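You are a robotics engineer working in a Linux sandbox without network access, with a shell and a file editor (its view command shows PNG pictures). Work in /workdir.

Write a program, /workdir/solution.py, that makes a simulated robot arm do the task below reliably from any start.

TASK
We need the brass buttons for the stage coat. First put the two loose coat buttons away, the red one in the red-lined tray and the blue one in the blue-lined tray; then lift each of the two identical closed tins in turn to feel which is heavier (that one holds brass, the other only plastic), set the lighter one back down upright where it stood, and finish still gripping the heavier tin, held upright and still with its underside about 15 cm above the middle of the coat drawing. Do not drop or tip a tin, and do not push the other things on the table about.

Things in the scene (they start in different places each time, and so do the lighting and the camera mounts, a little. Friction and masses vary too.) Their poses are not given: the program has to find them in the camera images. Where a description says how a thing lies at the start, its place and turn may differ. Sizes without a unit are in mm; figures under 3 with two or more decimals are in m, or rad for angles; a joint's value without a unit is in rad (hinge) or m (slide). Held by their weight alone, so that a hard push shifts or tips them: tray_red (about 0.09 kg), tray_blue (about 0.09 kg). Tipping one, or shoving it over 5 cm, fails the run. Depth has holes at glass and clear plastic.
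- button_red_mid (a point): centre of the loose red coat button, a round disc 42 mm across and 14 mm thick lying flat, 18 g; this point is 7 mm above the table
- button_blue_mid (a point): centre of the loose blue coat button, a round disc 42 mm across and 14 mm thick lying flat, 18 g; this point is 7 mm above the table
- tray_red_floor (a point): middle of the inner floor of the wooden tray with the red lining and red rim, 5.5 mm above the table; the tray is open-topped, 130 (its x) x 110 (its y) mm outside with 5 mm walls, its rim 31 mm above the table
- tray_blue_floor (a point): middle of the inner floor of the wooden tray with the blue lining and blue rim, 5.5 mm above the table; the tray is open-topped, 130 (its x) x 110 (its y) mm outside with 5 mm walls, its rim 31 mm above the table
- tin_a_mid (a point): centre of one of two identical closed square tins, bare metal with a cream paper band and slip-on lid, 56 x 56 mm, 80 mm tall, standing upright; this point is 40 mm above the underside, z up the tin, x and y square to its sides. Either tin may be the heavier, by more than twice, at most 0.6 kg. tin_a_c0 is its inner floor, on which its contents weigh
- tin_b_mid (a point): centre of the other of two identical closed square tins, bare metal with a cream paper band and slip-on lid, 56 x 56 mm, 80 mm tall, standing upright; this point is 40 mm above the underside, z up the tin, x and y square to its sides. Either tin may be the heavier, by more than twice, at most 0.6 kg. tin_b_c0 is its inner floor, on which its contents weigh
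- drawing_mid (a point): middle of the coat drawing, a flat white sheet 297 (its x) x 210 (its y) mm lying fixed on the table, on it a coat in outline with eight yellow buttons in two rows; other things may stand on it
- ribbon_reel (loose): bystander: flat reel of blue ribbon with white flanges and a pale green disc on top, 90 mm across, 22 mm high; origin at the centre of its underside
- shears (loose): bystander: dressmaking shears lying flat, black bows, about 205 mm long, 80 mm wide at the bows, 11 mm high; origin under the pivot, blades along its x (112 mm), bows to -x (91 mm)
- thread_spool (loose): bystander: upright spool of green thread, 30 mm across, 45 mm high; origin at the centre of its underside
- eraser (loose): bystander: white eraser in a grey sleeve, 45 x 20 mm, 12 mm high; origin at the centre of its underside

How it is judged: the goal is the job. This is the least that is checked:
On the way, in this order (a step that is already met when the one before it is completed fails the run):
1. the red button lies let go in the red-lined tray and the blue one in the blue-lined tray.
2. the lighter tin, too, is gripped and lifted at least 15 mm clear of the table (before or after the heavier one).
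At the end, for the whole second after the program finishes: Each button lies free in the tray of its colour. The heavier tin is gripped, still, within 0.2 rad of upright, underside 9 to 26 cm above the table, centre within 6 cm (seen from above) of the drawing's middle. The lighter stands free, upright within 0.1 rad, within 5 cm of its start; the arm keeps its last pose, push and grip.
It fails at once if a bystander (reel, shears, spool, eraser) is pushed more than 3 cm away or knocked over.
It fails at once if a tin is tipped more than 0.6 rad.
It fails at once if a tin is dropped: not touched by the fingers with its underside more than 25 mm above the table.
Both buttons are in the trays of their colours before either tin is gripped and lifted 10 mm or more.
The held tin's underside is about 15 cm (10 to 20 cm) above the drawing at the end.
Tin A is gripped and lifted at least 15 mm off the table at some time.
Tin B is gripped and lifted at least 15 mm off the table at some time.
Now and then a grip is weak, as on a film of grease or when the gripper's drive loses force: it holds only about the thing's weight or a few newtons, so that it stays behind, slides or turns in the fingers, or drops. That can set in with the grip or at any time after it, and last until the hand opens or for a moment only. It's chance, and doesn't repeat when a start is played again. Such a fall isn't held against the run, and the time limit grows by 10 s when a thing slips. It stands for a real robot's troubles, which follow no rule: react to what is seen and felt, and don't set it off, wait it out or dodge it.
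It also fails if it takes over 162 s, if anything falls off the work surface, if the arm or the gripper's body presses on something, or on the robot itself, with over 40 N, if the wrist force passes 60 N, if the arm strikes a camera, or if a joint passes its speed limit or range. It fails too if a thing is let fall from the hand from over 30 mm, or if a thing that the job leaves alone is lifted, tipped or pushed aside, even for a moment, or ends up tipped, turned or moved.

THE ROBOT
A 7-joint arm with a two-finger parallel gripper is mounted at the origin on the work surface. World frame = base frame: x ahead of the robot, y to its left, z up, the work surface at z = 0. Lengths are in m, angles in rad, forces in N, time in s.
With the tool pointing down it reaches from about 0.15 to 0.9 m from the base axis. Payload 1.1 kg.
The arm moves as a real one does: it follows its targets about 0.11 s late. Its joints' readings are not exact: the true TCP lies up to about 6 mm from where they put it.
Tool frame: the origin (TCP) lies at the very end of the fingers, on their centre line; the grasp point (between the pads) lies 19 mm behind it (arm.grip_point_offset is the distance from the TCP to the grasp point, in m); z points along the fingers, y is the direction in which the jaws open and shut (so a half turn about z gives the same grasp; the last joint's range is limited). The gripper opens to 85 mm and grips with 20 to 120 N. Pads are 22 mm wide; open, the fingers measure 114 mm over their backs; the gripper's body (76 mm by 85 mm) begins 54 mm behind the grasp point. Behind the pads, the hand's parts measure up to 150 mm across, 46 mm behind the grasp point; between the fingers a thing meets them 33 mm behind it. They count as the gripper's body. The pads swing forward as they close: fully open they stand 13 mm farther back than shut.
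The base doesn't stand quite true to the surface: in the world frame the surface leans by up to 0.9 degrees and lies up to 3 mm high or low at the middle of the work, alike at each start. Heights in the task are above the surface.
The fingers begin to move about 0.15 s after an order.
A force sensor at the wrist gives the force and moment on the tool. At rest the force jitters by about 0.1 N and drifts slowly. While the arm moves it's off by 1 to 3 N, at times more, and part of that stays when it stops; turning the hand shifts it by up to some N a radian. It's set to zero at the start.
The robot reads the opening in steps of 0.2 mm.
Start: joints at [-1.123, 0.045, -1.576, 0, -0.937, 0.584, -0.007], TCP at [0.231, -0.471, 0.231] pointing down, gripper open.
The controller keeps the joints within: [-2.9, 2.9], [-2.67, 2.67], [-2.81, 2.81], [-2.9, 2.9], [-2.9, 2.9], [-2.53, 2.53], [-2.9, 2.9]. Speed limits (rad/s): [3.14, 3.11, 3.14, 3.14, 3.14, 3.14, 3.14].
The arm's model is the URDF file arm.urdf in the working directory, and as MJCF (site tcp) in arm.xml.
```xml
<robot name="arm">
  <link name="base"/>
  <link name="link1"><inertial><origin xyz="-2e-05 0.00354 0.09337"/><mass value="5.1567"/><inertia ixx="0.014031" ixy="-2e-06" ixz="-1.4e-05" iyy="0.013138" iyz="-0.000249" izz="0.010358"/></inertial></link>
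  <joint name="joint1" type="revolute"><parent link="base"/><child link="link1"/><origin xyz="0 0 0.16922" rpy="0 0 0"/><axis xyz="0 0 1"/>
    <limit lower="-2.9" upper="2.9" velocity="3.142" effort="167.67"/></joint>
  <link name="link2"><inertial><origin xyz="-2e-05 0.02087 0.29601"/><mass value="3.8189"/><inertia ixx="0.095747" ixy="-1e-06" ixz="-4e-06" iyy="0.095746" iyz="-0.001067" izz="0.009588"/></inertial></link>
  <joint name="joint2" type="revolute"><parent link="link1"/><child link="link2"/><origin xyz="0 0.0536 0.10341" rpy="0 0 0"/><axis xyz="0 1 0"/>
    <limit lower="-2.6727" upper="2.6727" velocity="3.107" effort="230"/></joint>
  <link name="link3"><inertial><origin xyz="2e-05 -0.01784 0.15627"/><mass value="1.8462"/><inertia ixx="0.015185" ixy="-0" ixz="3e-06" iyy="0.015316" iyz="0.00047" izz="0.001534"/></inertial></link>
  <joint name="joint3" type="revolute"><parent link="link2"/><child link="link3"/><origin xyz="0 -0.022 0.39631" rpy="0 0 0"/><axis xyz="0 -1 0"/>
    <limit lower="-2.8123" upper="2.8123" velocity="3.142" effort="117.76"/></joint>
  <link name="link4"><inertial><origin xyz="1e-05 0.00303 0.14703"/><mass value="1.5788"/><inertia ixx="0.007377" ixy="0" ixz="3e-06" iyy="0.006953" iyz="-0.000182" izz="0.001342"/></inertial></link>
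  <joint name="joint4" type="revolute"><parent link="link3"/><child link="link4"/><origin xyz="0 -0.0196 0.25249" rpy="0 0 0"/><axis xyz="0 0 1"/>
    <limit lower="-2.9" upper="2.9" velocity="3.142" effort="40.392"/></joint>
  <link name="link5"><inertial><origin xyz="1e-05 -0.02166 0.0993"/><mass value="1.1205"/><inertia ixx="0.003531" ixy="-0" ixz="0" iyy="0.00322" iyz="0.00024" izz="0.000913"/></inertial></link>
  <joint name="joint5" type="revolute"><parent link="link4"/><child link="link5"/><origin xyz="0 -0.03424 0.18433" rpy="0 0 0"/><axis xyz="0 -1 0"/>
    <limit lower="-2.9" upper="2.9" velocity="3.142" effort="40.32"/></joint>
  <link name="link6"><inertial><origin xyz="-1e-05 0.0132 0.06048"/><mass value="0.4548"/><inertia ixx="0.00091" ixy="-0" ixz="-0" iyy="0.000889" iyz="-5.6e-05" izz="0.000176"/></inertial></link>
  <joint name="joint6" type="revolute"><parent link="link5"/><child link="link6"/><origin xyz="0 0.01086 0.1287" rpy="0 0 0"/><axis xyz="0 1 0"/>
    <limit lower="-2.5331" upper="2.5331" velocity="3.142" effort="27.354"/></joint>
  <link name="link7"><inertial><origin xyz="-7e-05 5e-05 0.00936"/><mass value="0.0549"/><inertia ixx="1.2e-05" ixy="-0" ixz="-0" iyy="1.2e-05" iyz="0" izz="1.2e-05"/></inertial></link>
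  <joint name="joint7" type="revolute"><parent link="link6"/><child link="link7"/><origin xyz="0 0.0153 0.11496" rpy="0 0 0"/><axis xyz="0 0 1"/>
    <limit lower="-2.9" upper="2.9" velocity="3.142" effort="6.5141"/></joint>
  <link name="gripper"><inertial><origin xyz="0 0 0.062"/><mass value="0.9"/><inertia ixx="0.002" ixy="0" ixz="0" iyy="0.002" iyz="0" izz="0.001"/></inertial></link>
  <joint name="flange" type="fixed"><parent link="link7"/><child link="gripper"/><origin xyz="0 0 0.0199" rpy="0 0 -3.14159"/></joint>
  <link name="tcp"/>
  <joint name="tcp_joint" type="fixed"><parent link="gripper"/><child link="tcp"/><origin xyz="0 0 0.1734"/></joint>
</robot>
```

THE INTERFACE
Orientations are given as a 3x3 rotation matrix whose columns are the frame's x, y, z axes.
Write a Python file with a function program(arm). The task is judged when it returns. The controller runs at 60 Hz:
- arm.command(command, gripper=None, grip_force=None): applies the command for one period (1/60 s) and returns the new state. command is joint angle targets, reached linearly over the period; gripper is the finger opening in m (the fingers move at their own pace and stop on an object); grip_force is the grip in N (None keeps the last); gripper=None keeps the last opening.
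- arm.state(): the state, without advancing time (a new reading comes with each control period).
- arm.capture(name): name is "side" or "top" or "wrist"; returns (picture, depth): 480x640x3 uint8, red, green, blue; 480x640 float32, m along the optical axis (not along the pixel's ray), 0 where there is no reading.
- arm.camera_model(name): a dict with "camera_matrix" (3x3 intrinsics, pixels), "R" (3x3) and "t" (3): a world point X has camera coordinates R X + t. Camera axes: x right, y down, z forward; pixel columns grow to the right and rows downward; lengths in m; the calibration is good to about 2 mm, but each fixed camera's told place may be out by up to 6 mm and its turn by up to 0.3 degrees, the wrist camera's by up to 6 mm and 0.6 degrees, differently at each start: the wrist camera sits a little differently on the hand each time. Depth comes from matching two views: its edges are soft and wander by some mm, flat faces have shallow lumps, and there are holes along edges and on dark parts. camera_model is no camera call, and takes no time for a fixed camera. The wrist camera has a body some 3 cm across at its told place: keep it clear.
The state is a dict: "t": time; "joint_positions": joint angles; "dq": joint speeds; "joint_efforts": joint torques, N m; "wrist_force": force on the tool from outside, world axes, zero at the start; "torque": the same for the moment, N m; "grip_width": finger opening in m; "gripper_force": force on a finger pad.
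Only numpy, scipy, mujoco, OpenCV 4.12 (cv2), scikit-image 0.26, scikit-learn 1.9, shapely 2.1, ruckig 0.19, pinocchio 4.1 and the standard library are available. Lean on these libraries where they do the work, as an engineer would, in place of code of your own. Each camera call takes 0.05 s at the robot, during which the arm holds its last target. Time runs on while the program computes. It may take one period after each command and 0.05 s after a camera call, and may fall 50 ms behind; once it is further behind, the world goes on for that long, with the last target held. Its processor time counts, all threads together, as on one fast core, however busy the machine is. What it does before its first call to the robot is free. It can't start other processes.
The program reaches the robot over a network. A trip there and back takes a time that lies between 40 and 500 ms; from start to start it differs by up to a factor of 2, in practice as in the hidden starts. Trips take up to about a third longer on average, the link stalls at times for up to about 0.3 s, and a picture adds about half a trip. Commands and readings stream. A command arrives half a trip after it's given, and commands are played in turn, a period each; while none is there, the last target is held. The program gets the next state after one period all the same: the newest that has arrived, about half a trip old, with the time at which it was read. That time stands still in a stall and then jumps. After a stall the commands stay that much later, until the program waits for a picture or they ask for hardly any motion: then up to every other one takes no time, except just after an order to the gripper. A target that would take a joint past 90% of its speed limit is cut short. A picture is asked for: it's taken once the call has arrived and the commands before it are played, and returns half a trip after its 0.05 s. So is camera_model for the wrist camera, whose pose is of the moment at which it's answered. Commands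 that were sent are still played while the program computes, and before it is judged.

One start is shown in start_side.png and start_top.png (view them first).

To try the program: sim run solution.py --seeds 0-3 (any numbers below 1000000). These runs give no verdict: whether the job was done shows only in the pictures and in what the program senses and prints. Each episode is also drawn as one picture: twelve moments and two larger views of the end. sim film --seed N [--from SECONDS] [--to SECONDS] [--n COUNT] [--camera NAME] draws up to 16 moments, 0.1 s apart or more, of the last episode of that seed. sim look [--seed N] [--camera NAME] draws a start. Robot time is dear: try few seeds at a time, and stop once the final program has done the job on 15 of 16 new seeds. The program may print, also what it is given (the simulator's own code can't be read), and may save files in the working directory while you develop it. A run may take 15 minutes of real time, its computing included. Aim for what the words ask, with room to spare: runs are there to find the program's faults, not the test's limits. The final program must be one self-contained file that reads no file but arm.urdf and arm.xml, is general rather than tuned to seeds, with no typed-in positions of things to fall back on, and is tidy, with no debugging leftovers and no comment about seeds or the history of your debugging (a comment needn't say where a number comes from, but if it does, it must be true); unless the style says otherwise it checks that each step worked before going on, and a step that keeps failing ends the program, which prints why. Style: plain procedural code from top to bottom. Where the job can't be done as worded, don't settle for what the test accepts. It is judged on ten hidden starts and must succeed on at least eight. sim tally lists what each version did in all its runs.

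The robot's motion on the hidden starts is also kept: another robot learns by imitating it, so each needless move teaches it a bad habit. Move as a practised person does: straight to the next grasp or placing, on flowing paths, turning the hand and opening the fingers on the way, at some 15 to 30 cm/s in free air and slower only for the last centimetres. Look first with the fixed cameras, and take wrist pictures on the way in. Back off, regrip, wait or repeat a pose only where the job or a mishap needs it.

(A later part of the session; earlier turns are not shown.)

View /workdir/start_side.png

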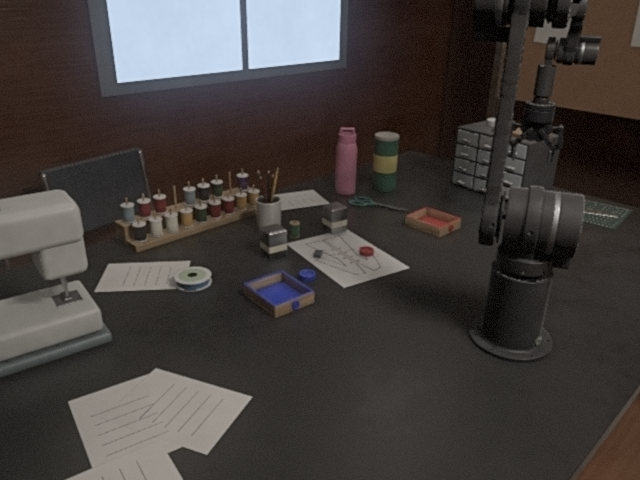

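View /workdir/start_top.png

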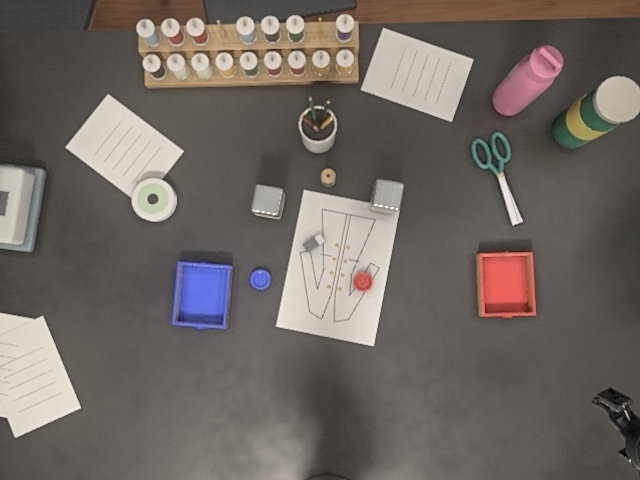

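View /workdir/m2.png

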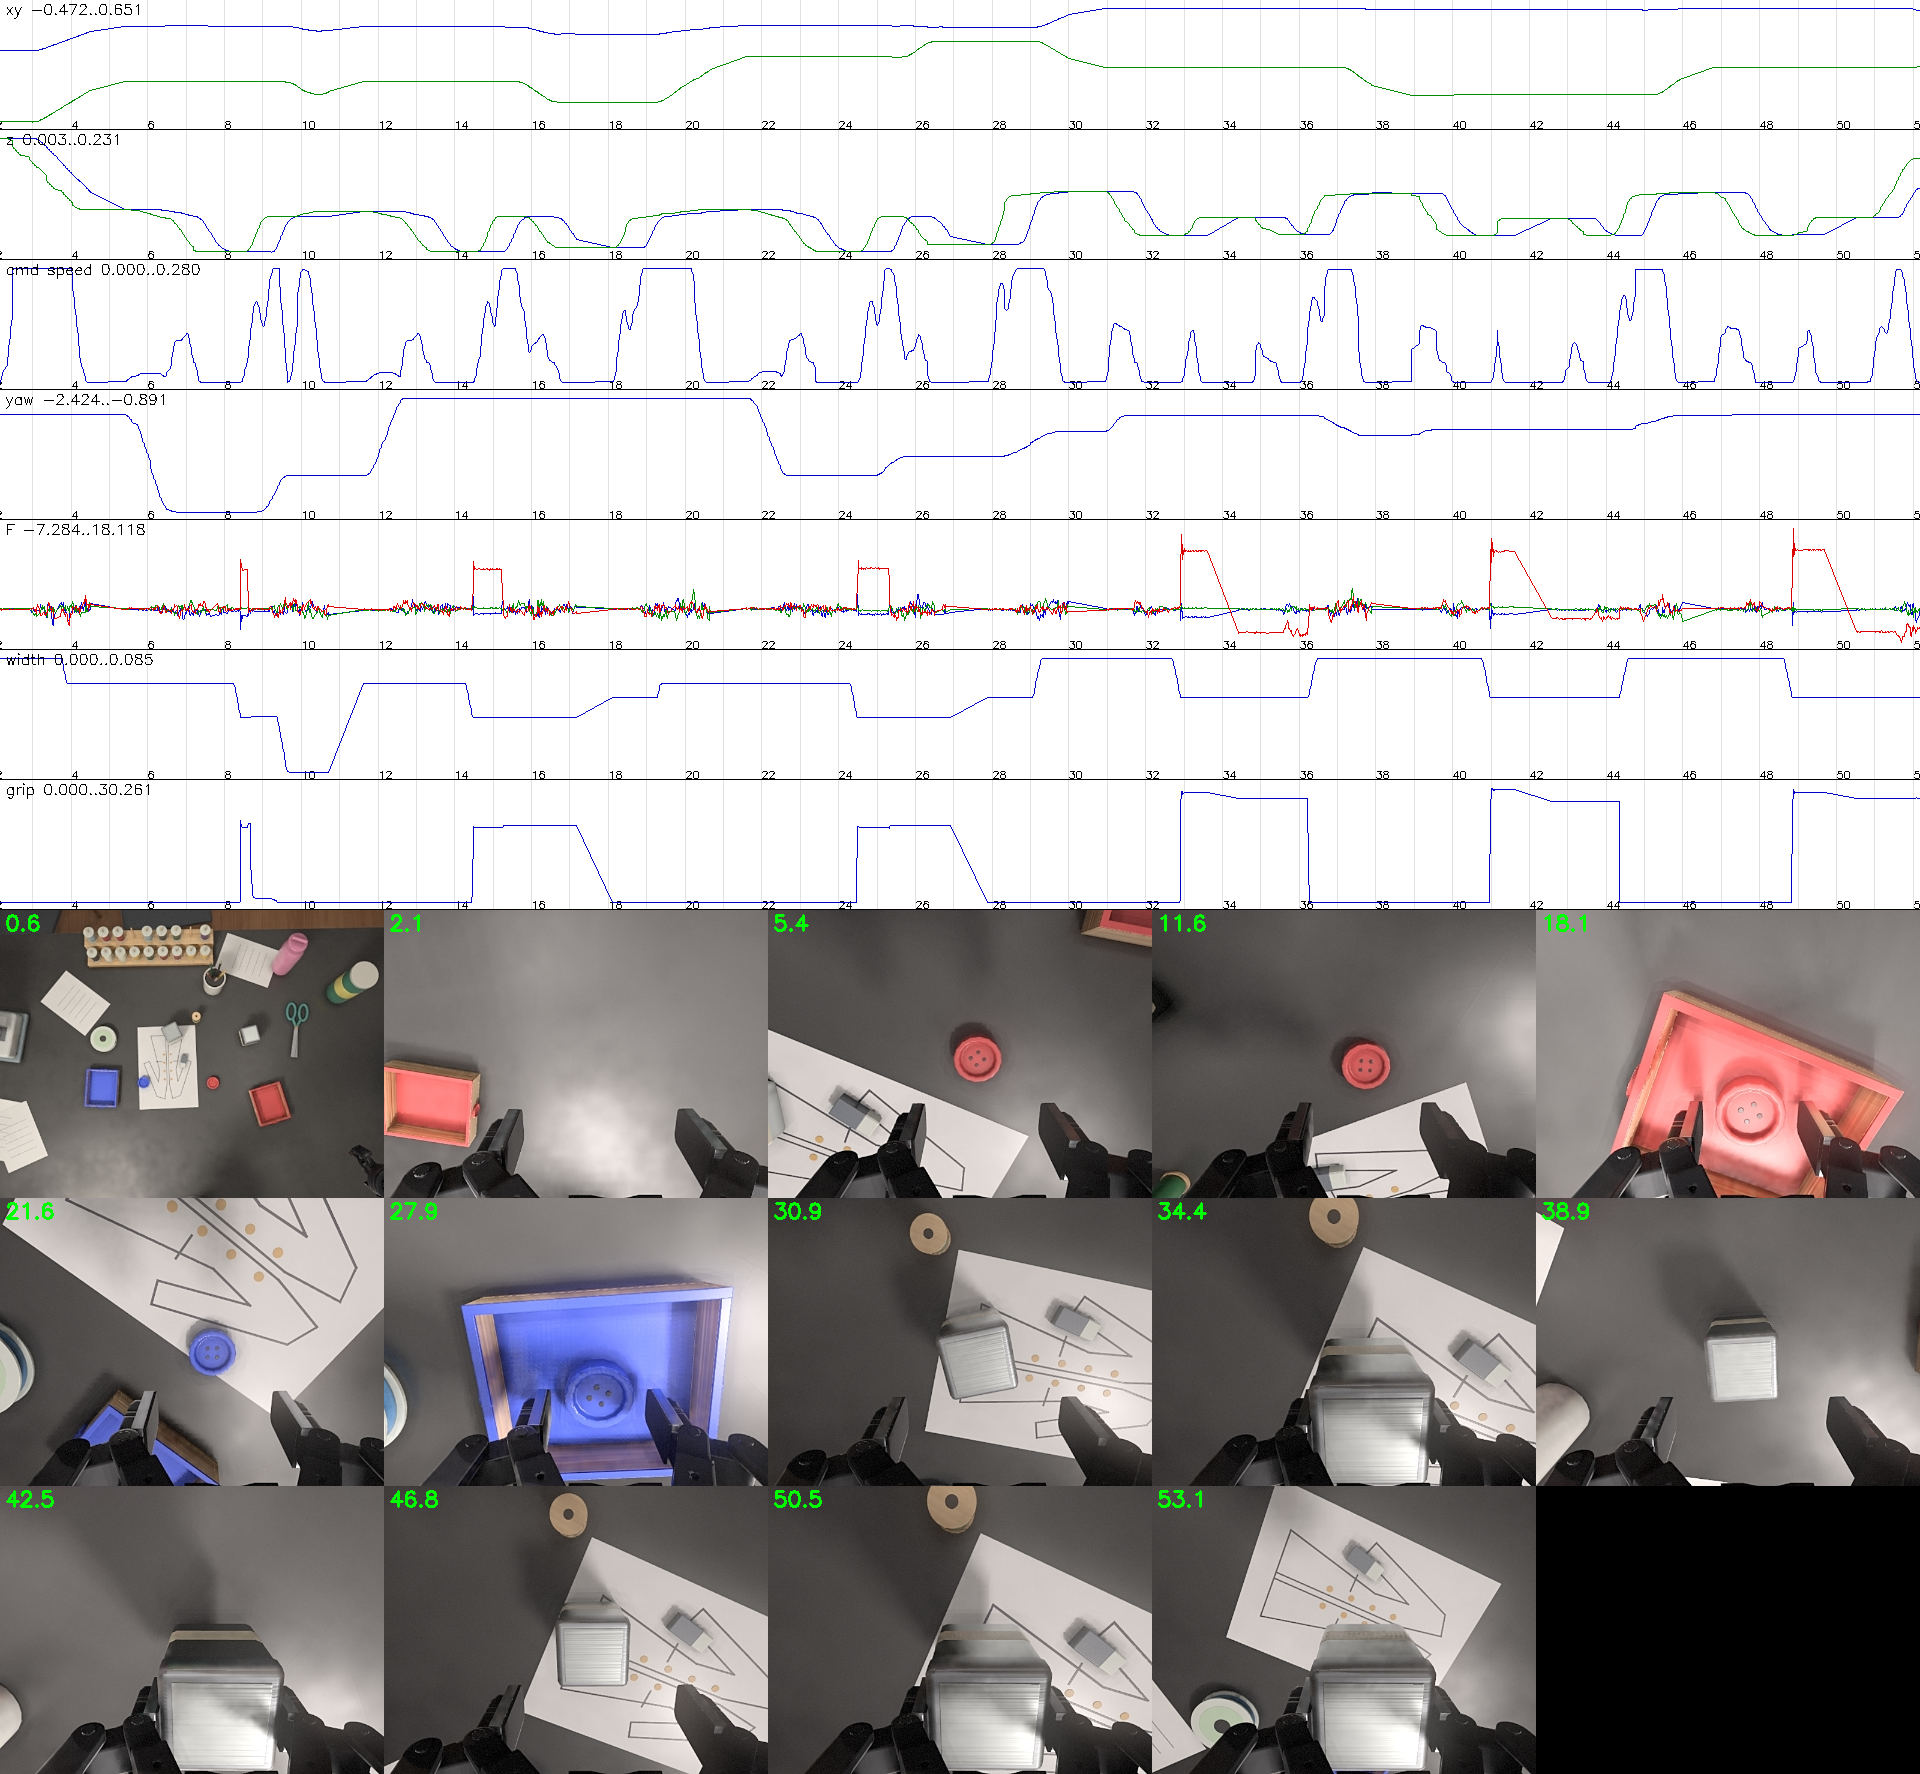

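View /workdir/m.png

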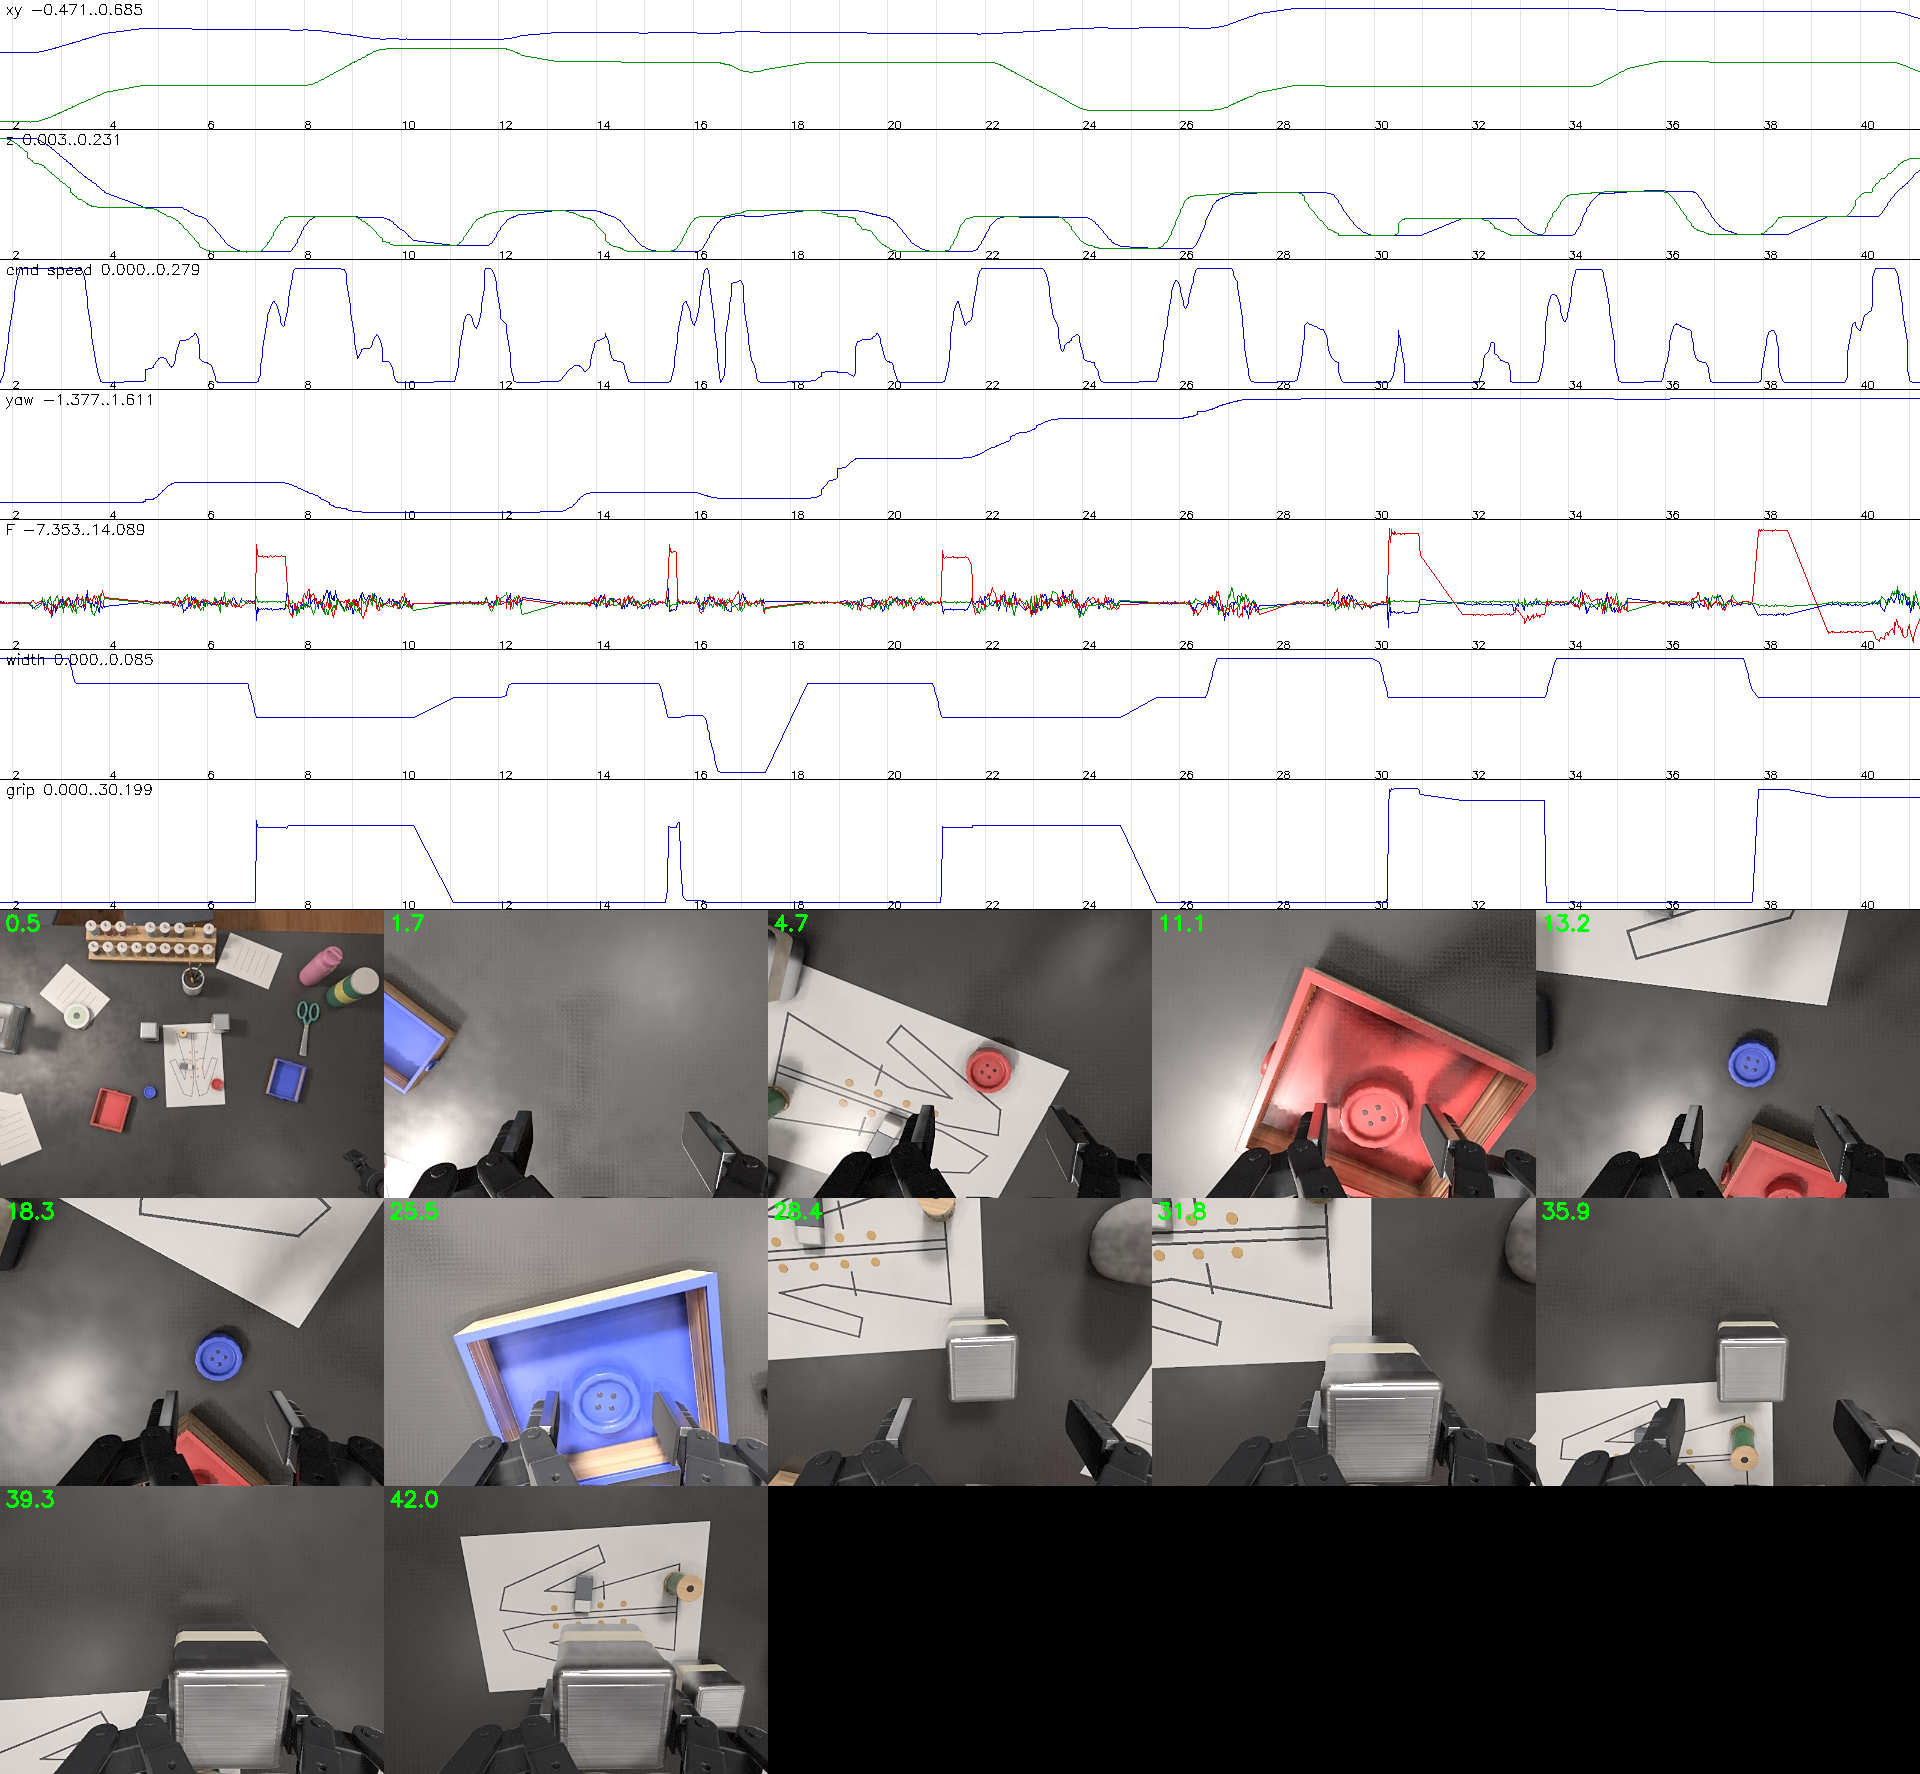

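```bash
cd /workdir; cat > e1.py <<'E'
from ed import *
s=open('solution.py').read()
a=s.index('def leg_profile'); b=s.index('def move(')
s=s[:a]+'''def smooth_path(legs):
    """One pose per period along straight legs of (pose, speed), filtered into one flowing motion."""
    corners = np.array([robot["pose"]] + [pose for pose, _ in legs])
    changes, speeds = np.diff(corners, axis=0), np.array([speed for _, speed in legs])
    durations = np.maximum(np.linalg.norm(changes[:, :3], axis=1) / speeds, np.abs(changes[:, 3]) / TURN_SPEED)
    arrivals = np.r_[0, np.cumsum(durations * RATE + 1e-6)]
    periods = np.arange(-len(SMOOTHING) + 1, np.ceil(arrivals[-1]) + len(SMOOTHING))
    return np.column_stack([np.convolve(np.interp(periods, arrivals, axis), SMOOTHING, "valid")
                            for axis in corners.T])


'''+s[b:]
s=s.replace('blended_path(legs)','smooth_path(legs)').replace('import ruckig\n','')
s=s.replace('''FAST, NEAR, SLOW = 0.28, 0.20, 0.05
TURN_SPEED, ACCELERATION, JERK = 1.5, 0.9, 7.0
''','''FAST, NEAR, SLOW, TURN_SPEED = 0.27, 0.20, 0.05, 1.4
SMOOTHING = np.convolve(np.ones(20) / 20, np.ones(8) / 8)    # bounds acceleration and jerk
''').replace('BUTTON_FORCE, TIN_FORCE = 20.0, 25.0','GRIP_FORCE = 20.0').replace('WEIGH_LIFT, SHOW_HEIGHT = 0.035','WEIGH_LIFT, SHOW_HEIGHT = 0.030')
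a=s.index('# ---------------------------------------------------------------- gripping')
s=s[:a]+'''# ---------------------------------------------------------------- gripping

def between_pads(state, width):
    return abs(state["grip_width"] - width) < 0.008


def squeezing(state, width):
    return between_pads(state, width) and state["gripper_force"] > 0.7 * GRIP_FORCE


def empty_handed(state, width):
    return state["grip_width"] < width - 0.010 and state["gripper_force"] < 2


def pressing(state):
    return state["wrist_force"][2] > 12


def grip(arm, legs, width, opening):
    """Move in along the legs and close on a thing of this width. Opens again if that fails."""
    if move(arm, legs, opening, pressing):
        hold(arm, 0.3, 0.0)
        for _ in range(round(1.3 * RATE)):
            if squeezing(step(arm, robot["pose"]), width):
                return True
    hold(arm, 0.45, opening)
    return False


def way_in(grasp, top):
    """Legs to a grasp: straight down past the thing's top if the hand is above it, else over and down."""
    offset = grasp - robot["pose"]
    if np.linalg.norm(offset[:2]) < 0.025 and abs(offset[3]) < 0.35 and robot["pose"][2] > top + 0.02:
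        return [(at_height(grasp, top + 0.02), NEAR)] + landing(grasp)
    return route(at_height(grasp, top + 0.045)) + landing(grasp)


def where_lost(since, width):
    """The spot on the table below the hand when it last held the thing."""
    states = robot["states"][since:]
    held = [state for state in states if between_pads(state, width)] or states[:1]
    position, _ = tool_frame(held[-1]["joint_positions"])
    return np.r_[position[:2], plane_z(scene["plane"], position)]


# ---------------------------------------------------------------- buttons

def locate_button(arm, colour):
    """Go above the button and measure it. Returns the wrist camera's view."""
    for _ in range(ATTEMPTS):
        spot = scene["buttons"][colour]
        yaw = choose_yaw(spot + [0, 0, BUTTON_GRASP], any_yaws(), BUTTON_OPENING,
                         away_from(scene["obstacles"], spot, 0.036), 0.018)
        move(arm, route(np.r_[spot + [0, 0, BUTTON_HOVER], yaw]), BUTTON_OPENING)
        view = look_from_wrist(arm)
        button = find_button(view, colour, True)
        if button is not None:
            if not scene["top_offset"].any():
                align_scene(button - spot)
            scene["buttons"][colour] = button
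            return view
        print(f"the {colour} button is not below the hand; looking for it")
        button = find_button(stand_back_and_look(arm), colour, False)
        scene["buttons"][colour] = scene["trays"][colour][:3].copy() if button is None else button
    raise GiveUp(f"the {colour} button is not to be found")


def put_button_away(arm, colour):
    tray = scene["trays"][colour]
    for _ in range(ATTEMPTS):
        view = locate_button(arm, colour)
        button = scene["buttons"][colour]
        if in_tray(button, tray):
            return

        grasp = button + [0, 0, BUTTON_GRASP]
        grasp = np.r_[grasp, choose_yaw(grasp, any_yaws(), BUTTON_OPENING, neighbours(view, button, 0.028), 0.004)]
        if not grip(arm, way_in(grasp, button[2] + BUTTON_HEIGHT), BUTTON_WIDTH, BUTTON_OPENING):
            print(f"no firm grip on the {colour} button")
            continue

        # The jaws open roughly along the tray's length, where there is most room.
        place = tray[:3] + [0, 0, TRAY_FLOOR + BUTTON_GRASP + 0.003]
        lengthwise = [yaw for yaw in any_yaws() if abs(np.sin(yaw - tray[3])) > 0.75]
        place = np.r_[place, choose_yaw(place, lengthwise, RELEASE_OPENING,
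                                        away_from(scene["obstacles"], tray, 0.085), 0.015)]
        carried_from, button = len(robot["states"]), None
        legs = route(at_height(place, place[2] + 0.04), BUTTON_GRASP) + landing(place)
        if move(arm, legs, trouble=lambda state: empty_handed(state, BUTTON_WIDTH)):
            hold(arm, 0.15, RELEASE_OPENING)
            button = find_button(look_from_wrist(arm), colour, True)
            if button is not None and in_tray(button, tray):
                return
        print(f"the {colour} button did not arrive in its tray")
        scene["buttons"][colour] = where_lost(carried_from, BUTTON_WIDTH) if button is None else button
    raise GiveUp(f"the {colour} button could not be put in its tray")


# ---------------------------------------------------------------- tins

def nearest_tin(view, index):
    """The tin in view that is nearest to where this one was, unless it is the other one."""
    tins = [tin for tin in find_tins(view) if np.linalg.norm(tin[:2] - scene["tins"][1 - index][:2]) > 0.04]
    return min(tins, key=lambda tin: np.linalg.norm(tin[:2] - scene["tins"][index][:2]), default=None)


def locate_tin(arm, index):
    """Go above the tin, measure it and choose the grasp."""
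    for _ in range(ATTEMPTS):
        tin = scene["tins"][index]
        yaw = choose_yaw(tin[:3] + [0, 0, TIN_GRASP], square_yaws(tin[3]), FULL_OPENING,
                         away_from(scene["obstacles"], tin, 0.055), 0.018)
        move(arm, route(np.r_[tin[:3] + [0, 0, TIN_HOVER], yaw]), FULL_OPENING)
        view = look_from_wrist(arm)
        tin = nearest_tin(view, index)
        if tin is not None:
            grasp = tin[:3] + [0, 0, TIN_GRASP]
            yaw = choose_yaw(grasp, square_yaws(tin[3]), FULL_OPENING, neighbours(view, tin, 0.050), 0.006)
            scene["tins"][index], scene["grasps"][index] = tin, np.r_[grasp, yaw]
            return
        print("the tin is not below the hand; looking for it")
        tin = nearest_tin(stand_back_and_look(arm), index)
        if tin is None:
            break
        scene["tins"][index] = tin
    raise GiveUp("a tin is no longer standing upright on the table")


def lid_seat(arm):
    """How far the lid between the fingers is below its place in a sound grasp, and its tilt."""
    view = look_from_wrist(arm)
    local = (view["points"][::2, ::2][view["valid"][::2, ::2]] - view["tcp"]) @ view["axes"]
    lid = local[(np.abs(local[:, :2]).max(axis=1) < 0.017) & (np.abs(local[:, 2] + 0.02) < 0.03)]
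    if len(lid) < 300:
        return TIN_HEIGHT - TIN_GRASP, 0.0
    plane = fit_plane(lid)
    print("DBG seat", plane[2] + TIN_HEIGHT - TIN_GRASP, np.arctan(np.hypot(plane[0], plane[1])), len(lid), arm.state()["gripper_force"], arm.state()["wrist_force"][2])
    return plane[2] + TIN_HEIGHT - TIN_GRASP, np.arctan(np.hypot(plane[0], plane[1]))


def firmly_held(arm, seat):
    sunk, tilt = seat
    return sunk < 0.005 and tilt < 0.08 and squeezing(arm.state(), TIN_WIDTH)


def resting_load(states):
    """Upward force on the tool in the readings taken with the arm at rest."""
    speeds = np.array([np.abs(state["dq"]).max() for state in states])
    loads = np.array([state["wrist_force"][2] for state in states])
    return np.median(loads[speeds <= max(0.015, np.percentile(speeds, 10))])


def grip_tin(arm, index):
    """Grip the tin. Returns the wrist's load with the hand still empty."""
    for _ in range(ATTEMPTS):
        if scene["grasps"][index] is None:
            locate_tin(arm, index)
        grasp, since = scene["grasps"][index], len(robot["states"])
        if grip(arm, way_in(grasp, grasp[2] - TIN_GRASP + TIN_HEIGHT), TIN_WIDTH, FULL_OPENING):
            return resting_load([state for state in robot["states"][since:] if state["grip_width"] > 0.075])
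        print("no firm grip on the tin")
        scene["grasps"][index] = None
    raise GiveUp("a tin could not be gripped")


def carry_legs(index, goal, hang):
    return route(goal, hang, away_from(scene["obstacles"], scene["tins"][index], 0.055))


def set_tin_down(arm, index, seat):
    """Lower the tin onto the spot it was lifted from, allowing for how it sits, and see that it stands."""
    sunk, tilt = seat
    goal = scene["grasps"][index] + [0, 0, 0.001 + max(sunk, 0) + TIN_WIDTH / 2 * np.sin(tilt), 0]
    if np.linalg.norm(goal[:2] - robot["pose"][:2]) > 0.003:
        move(arm, carry_legs(index, at_height(goal, goal[2] + 0.04), TIN_GRASP + sunk) + landing(goal))
    elif robot["pose"][2] > goal[2]:
        move(arm, landing(goal))
    hold(arm, 0.3, FULL_OPENING)
    sunk, tilt = lid_seat(arm)
    if sunk > 0.005 or tilt > 0.06:
        locate_tin(arm, index)


def lift_and_weigh(arm, index):
    """Lift the tin clear of the table. Returns its weight and how it sits in the hand."""
    for _ in range(ATTEMPTS):
        empty = grip_tin(arm, index)
        move(arm, [(scene["grasps"][index] + [0, 0, WEIGH_LIFT, 0], NEAR)])
        seat = lid_seat(arm)
        hold(arm, 0.2)
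        if firmly_held(arm, seat):
            return empty - resting_load(robot["states"][-RATE // 5:]), seat
        print("the tin slipped as it was lifted")
        set_tin_down(arm, index, seat)
    raise GiveUp("a tin could not be lifted")


def show_tin(arm, index):
    """Carry the gripped tin over the drawing, and see that it is still firmly held there."""
    for _ in range(ATTEMPTS):
        carried_from = len(robot["states"])
        goal = np.r_[scene["drawing"] + [0, 0, SHOW_HEIGHT + TIN_GRASP], robot["pose"][3]]
        if move(arm, carry_legs(index, goal, TIN_GRASP), trouble=lambda state: empty_handed(state, TIN_WIDTH)):
            seat = lid_seat(arm)
            if firmly_held(arm, seat):
                return
            if between_pads(arm.state(), TIN_WIDTH):
                print("the tin is slipping; setting it down to grip it afresh")
                set_tin_down(arm, index, seat)
                grip_tin(arm, index)
                continue
        print("the tin slipped out")
        scene["tins"][index][:3], scene["grasps"][index] = where_lost(carried_from, TIN_WIDTH), None
        grip_tin(arm, index)
    raise GiveUp("the heavier tin could not be held over the drawing")


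def take_heavier_tin(arm):
    """Weigh the tins in turn, ending with the heavier in the hand. Returns which that is."""
    weights, index = [None, None], 0
    for _ in range(ATTEMPTS):
        weights[index], seat = lift_and_weigh(arm, index)
        print(f"tin {index + 1} weighs {weights[index]:.2f} N")
        decided = None not in weights and max(weights) > 1.5 * min(weights)
        if decided and weights[index] == max(weights):
            return index
        set_tin_down(arm, index, seat)
        index = 1 - index
        if decided:
            grip_tin(arm, index)
            return index
    raise GiveUp("the tins feel equally heavy")


# ---------------------------------------------------------------- the job

def button_order():
    """The order of the colours with the shorter way."""
    def length(order):
        stops = [robot["pose"]] + [scene[kind][colour] for colour in order for kind in ("buttons", "trays")]
        return sum(np.linalg.norm(a[:2] - b[:2]) for a, b in zip(stops, stops[1:]))
    return min(("red", "blue"), ("blue", "red"), key=length)


def program(arm):
    state = arm.state()
    position, axes = tool_frame(state["joint_positions"])
    start = np.r_[position, np.arctan2(axes[1, 0], axes[0, 0])]
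    robot.update(joints=np.array(state["joint_positions"]), pose=start, start_pose=start, states=[state])
    scene.update(top_offset=np.zeros(3), grasps=[None, None])
    try:
        survey(arm)
        calibrate_wrist_camera(arm)
        for colour in button_order():
            put_button_away(arm, colour)
            print(f"the {colour} button lies in its tray")
        scene["tins"].sort(key=lambda tin: np.linalg.norm(tin[:2] - robot["pose"][:2]))
        show_tin(arm, take_heavier_tin(arm))
        print("done: the heavier tin is held over the drawing")
    except GiveUp as reason:
        print(f"stopped: {reason}")
'''
open('solution.py','w').write(s)
func('step','''
def step(arm, pose, opening=None):
    robot["joints"], robot["pose"] = solve_joints(robot["joints"], pose), np.array(pose)
    state = arm.command(robot["joints"], opening, None if opening is None else GRIP_FORCE)
    robot["states"].append(state)
    return state
''')
func('hold','''
def hold(arm, seconds, opening=None):
    step(arm, robot["pose"], opening)
    for _ in range(round(seconds * RATE) - 1):
        step(arm, robot["pose"])
''')
func('move','''
def move(arm, legs, opening=None, trouble=None):
    """Follow the legs, setting the opening once clear of the start. Brakes and returns False on trouble."""
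    path = smooth_path(legs)
    place, pace, fine = 0.0, 1.0, True
    while place < len(path) - 1 and pace > 0:
        place = min(place + pace, len(path) - 1)
        i = min(int(place), len(path) - 2)
        pose = path[i] + (place - i) * (path[i + 1] - path[i])
        if opening is not None and (abs(pose[2] - path[0, 2]) > 0.045 or i > len(path) / 2):
            state, opening = step(arm, pose, opening), None
        else:
            state = step(arm, pose)
        if trouble and trouble(state):
            fine = False
        if not fine:
            pace -= 1 / (0.3 * RATE)
    return fine
''')
func('route','''
def route(goal, hang=0.0, points=None):
    """Legs up, across and down to the goal, clear of the points between; a load hangs below the TCP."""
    start, points = robot["pose"], scene["obstacles"] if points is None else points
    line = goal[:2] - start[:2]
    if np.linalg.norm(line) < 0.003 and abs(goal[3] - start[3]) < 0.05:
        return [(goal, NEAR)]
    along = np.clip((points[:, :2] - start[:2]) @ line / max(line @ line, 1e-9), 0, 1)
    near = np.linalg.norm(points[:, :2] - start[:2] - np.outer(along, line), axis=1) < 0.075
    clear = max(points[near, 2].max(initial=0.0) + 0.035, 0.075) + hang
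    return [(at_height(start, max(start[2], clear)), FAST), (at_height(goal, max(goal[2], clear)), FAST),
            (goal, NEAR)]
''')
func('landing','''
def landing(goal):
    """Legs straight down to the goal, slow for the last centimetre."""
    return [(at_height(goal, goal[2] + 0.008), NEAR), (goal, SLOW)]
''')
sub('points, enough=0.025):','points, enough):')
sub('''        if np.abs(sides - TRAY''','''        if np.abs(sides - TRAY''')
func('colour_mask','''
def colour_mask(picture, colour, strength=0.3):
    """Pixels in which the colour outweighs the others by this share."""
    red, green, blue = cv2.split(picture.astype(np.float32))
    if colour == "red":
        return (red - green > strength * np.maximum(red, 65)) & (np.abs(green - blue) < 0.3 * (red - green) + 2)
    return blue - np.maximum(red, green) > 0.75 * strength * np.maximum(blue, 80)
''')
sub('''    mask = colour_mask(view["picture"], colour) & view["valid"]
    if in_detail''','''    mask = colour_mask(view["picture"], colour, 0.1 if in_detail else 0.3) & view["valid"]
    if in_detail''')
sub('''    ground &= ~colour_mask(picture, "red") & ~colour_mask(picture, "blue")''','''    ground &= ~colour_mask(picture, "red", 0.2) & ~colour_mask(picture, "blue", 0.2)''')
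sub('''def survey(arm):''','''def neighbours(view, centre, radius):
    """Points round a thing: what the wrist camera sees, less the fingers, and tall things seen from the top."""
    hand = cv2.dilate((view["valid"] & (view["points"][..., 2] > view["tcp"][2] - 0.005)).astype(np.uint8),
                      np.ones((31, 31))) > 0
    tall = scene["obstacles"][scene["obstacles"][:, 2] > plane_z(scene["plane"], centre) + 0.025]
    return np.vstack([away_from(standing_points({**view, "valid": view["valid"] & ~hand}, 0.008, 4), centre, radius),
                      away_from(tall, centre, radius + 0.005)])


def survey(arm):''')
sub('''                nd = central_dots.sum()
    print("DBG drawing", best, least_misfit, nd)
''','')
sub('''        if np.linalg.norm(goal[:2]''' if False else '''    elif robot["pose"][2] > goal[2]:
        move(arm, landing(goal))''','''    elif robot["pose"][2] > goal[2]:
        move(arm, landing(goal) if robot["pose"][2] > goal[2] + 0.008 else [(goal, SLOW)])''')
E
python e1.py; cat > rep.py <<'E'
import sys,pickle,numpy as np,cv2,solution as S
np.set_printoptions(precision=1,suppress=True,linewidth=200)
S.hold=lambda *a:None
class Fake:
    def __init__(s,c): s.c=c
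    def capture(s,n): return s.c[2]
    def state(s): return s.c[3]
def load(n):
    log,caps,rb,sc,cam=pickle.load(open(f'logs/{n}.pkl','rb')); S.robot.update(rb); S.scene.update(sc); return log,caps
if __name__=='__main__':
  for n in sys.argv[1:]:
    log,caps=load(n); print(n,'offset',S.scene['top_offset']*1e3)
    for c in caps[2:]:
        if c[0]!='wrist': continue
        v=S.look_from_wrist(Fake(c)); pose=log[c[1]-1][0]; S.robot['pose']=pose
        o=f"  t={c[3]['t']:.1f} w={c[3]['grip_width']*1e3:.0f} lag={np.linalg.norm(v['tcp']-pose[:3])*1e3:.1f} h={(v['tcp'][2]-S.plane_z(v['plane'],v['tcp']))*1e3:.1f} dplane={(S.plane_z(v['plane'],v['tcp'])-S.plane_z(S.scene['plane'],v['tcp']))*1e3:.1f}"
        for col in('red','blue'):
            b=S.find_button(v,col,True)
            if b is not None:
                o+=f' {col} {(b-v["tcp"])*1e3}'
                if pose[2]>.05: o+=f' clr {S.hand_clearance(S.neighbours(v,b,.028),np.r_[b+[0,0,.0035],pose[3]],.066)*1e3:.0f}'
                else:
                    mk=S.tidy_mask(v['valid']&(abs(v['height']-.031)<.004)&S.colour_mask(v['picture'],col,.15),3,5)
                    o+=f' rimgap {S.hand_clearance(v["points"][mk],pose,.056)*1e3:.0f}'
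        if pose[2]>.1:
          for t in S.find_tins(v): o+=f' tin {(t[:3]-v["tcp"])*1e3} {np.degrees((t[3]-pose[3]+np.pi/4)%(np.pi/2)-np.pi/4):.1f}'
        print(o)
E
python rep.py 5675 5676 5677
```

```text
5675 offset [ 0.9 -6.7 -3.4]
  t=5.4 w=66 lag=0.3 h=88.6 dplane=0.0 red [  1.1  -6.6 -88.7] clr 68
  t=11.6 w=66 lag=0.3 h=85.1 dplane=-0.2 red [ -5.8   1.3 -85. ] clr 100
  t=18.1 w=56 lag=0.1 h=12.2 dplane=0.8 red [-3.   1.6 -6.6] rimgap -22
  t=21.6 w=66 lag=0.8 h=87.1 dplane=-1.8 blue [ -2.7  -3.9 -87. ] clr 38
  t=27.9 w=56 lag=0.1 h=15.5 dplane=-2.5 blue [-1.9  1.3 -9.9] rimgap -22
  t=30.9 w=85 lag=0.8 h=127.5 dplane=-2.1 tin [  -1.1   -0.2 -127.4] 11.7
  t=34.4 w=56 lag=0.1 h=74.0 dplane=-1.0
  t=38.9 w=85 lag=0.4 h=125.4 dplane=-0.4 tin [   0.4    3.9 -125.4] 4.2 tin [ 161.2  127.2 -127.8] -22.8
  t=42.5 w=56 lag=1.0 h=75.6 dplane=-0.2
  t=46.8 w=85 lag=0.2 h=124.7 dplane=-1.7 tin [  -1.3    1.2 -124.6] 0.8
  t=50.5 w=56 lag=0.2 h=74.6 dplane=-1.2
  t=53.1 w=56 lag=0.7 h=192.2 dplane=-1.9
5676 offset [-9.7  0.2 -1.5]
  t=5.4 w=66 lag=0.6 h=86.4 dplane=-0.0 blue [ -9.2   0.6 -86.2] clr 59
  t=12.2 w=56 lag=0.1 h=12.2 dplane=0.7 blue [-2.   1.7 -6.6] rimgap -22
  t=15.4 w=66 lag=0.2 h=85.2 dplane=-0.2 red [  0.1  -2.8 -85.2] clr 49
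  t=20.9 w=56 lag=0.1 h=13.5 dplane=-0.5 red [-1.3  3.7 -8. ] rimgap -22
  t=22.6 w=66 lag=1.1 h=83.8 dplane=0.3 red [  0.8   2.8 -78.3] clr 6
  t=25.4 w=85 lag=0.6 h=125.5 dplane=-0.1 tin [   3.3    1.2 -125.6] 5.7
  t=29.0 w=56 lag=0.1 h=75.3 dplane=-0.2
  t=33.3 w=85 lag=1.0 h=126.3 dplane=-1.0 tin [   1.7    2.3 -126.3] -0.6
  t=37.0 w=56 lag=0.2 h=74.2 dplane=0.0
  t=41.4 w=85 lag=0.2 h=126.0 dplane=-1.0 tin [  -0.4    0.4 -126. ] 0.1
  t=45.1 w=56 lag=0.3 h=74.3 dplane=-0.1
  t=47.9 w=56 lag=0.6 h=189.6 dplane=0.6 tin [ 146.2  -99.7 -192.6] 33.2
5677 offset [-10.2   1.3  -8.2]
  t=4.7 w=66 lag=0.4 h=93.9 dplane=-0.2 red [-10.2   1.6 -93.6] clr 63
  t=11.1 w=56 lag=0.1 h=13.0 dplane=-0.1 red [-1.4  4.3 -7.5] rimgap -22
  t=13.2 w=66 lag=0.8 h=85.9 dplane=-0.3 blue [ -1.8  -4.8 -85.9] clr 45
  t=18.3 w=66 lag=0.3 h=85.4 dplane=-0.5 blue [ -5.4  -2.  -85.2] clr 41
  t=25.5 w=56 lag=0.3 h=13.9 dplane=-0.8 blue [-1.4 -2.9 -8.4] rimgap -22
  t=28.4 w=85 lag=0.5 h=127.4 dplane=-2.0 tin [   1.1   -4.5 -127.4] 1.6
  t=31.8 w=56 lag=0.4 h=75.2 dplane=-1.8
  t=35.9 w=85 lag=1.4 h=127.5 dplane=-1.0 tin [   2.3   -5.7 -127.5] 0.2
  t=39.3 w=56 lag=0.5 h=75.6 dplane=-1.6
  t=42.0 w=56 lag=0.5 h=191.9 dplane=-1.4
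```

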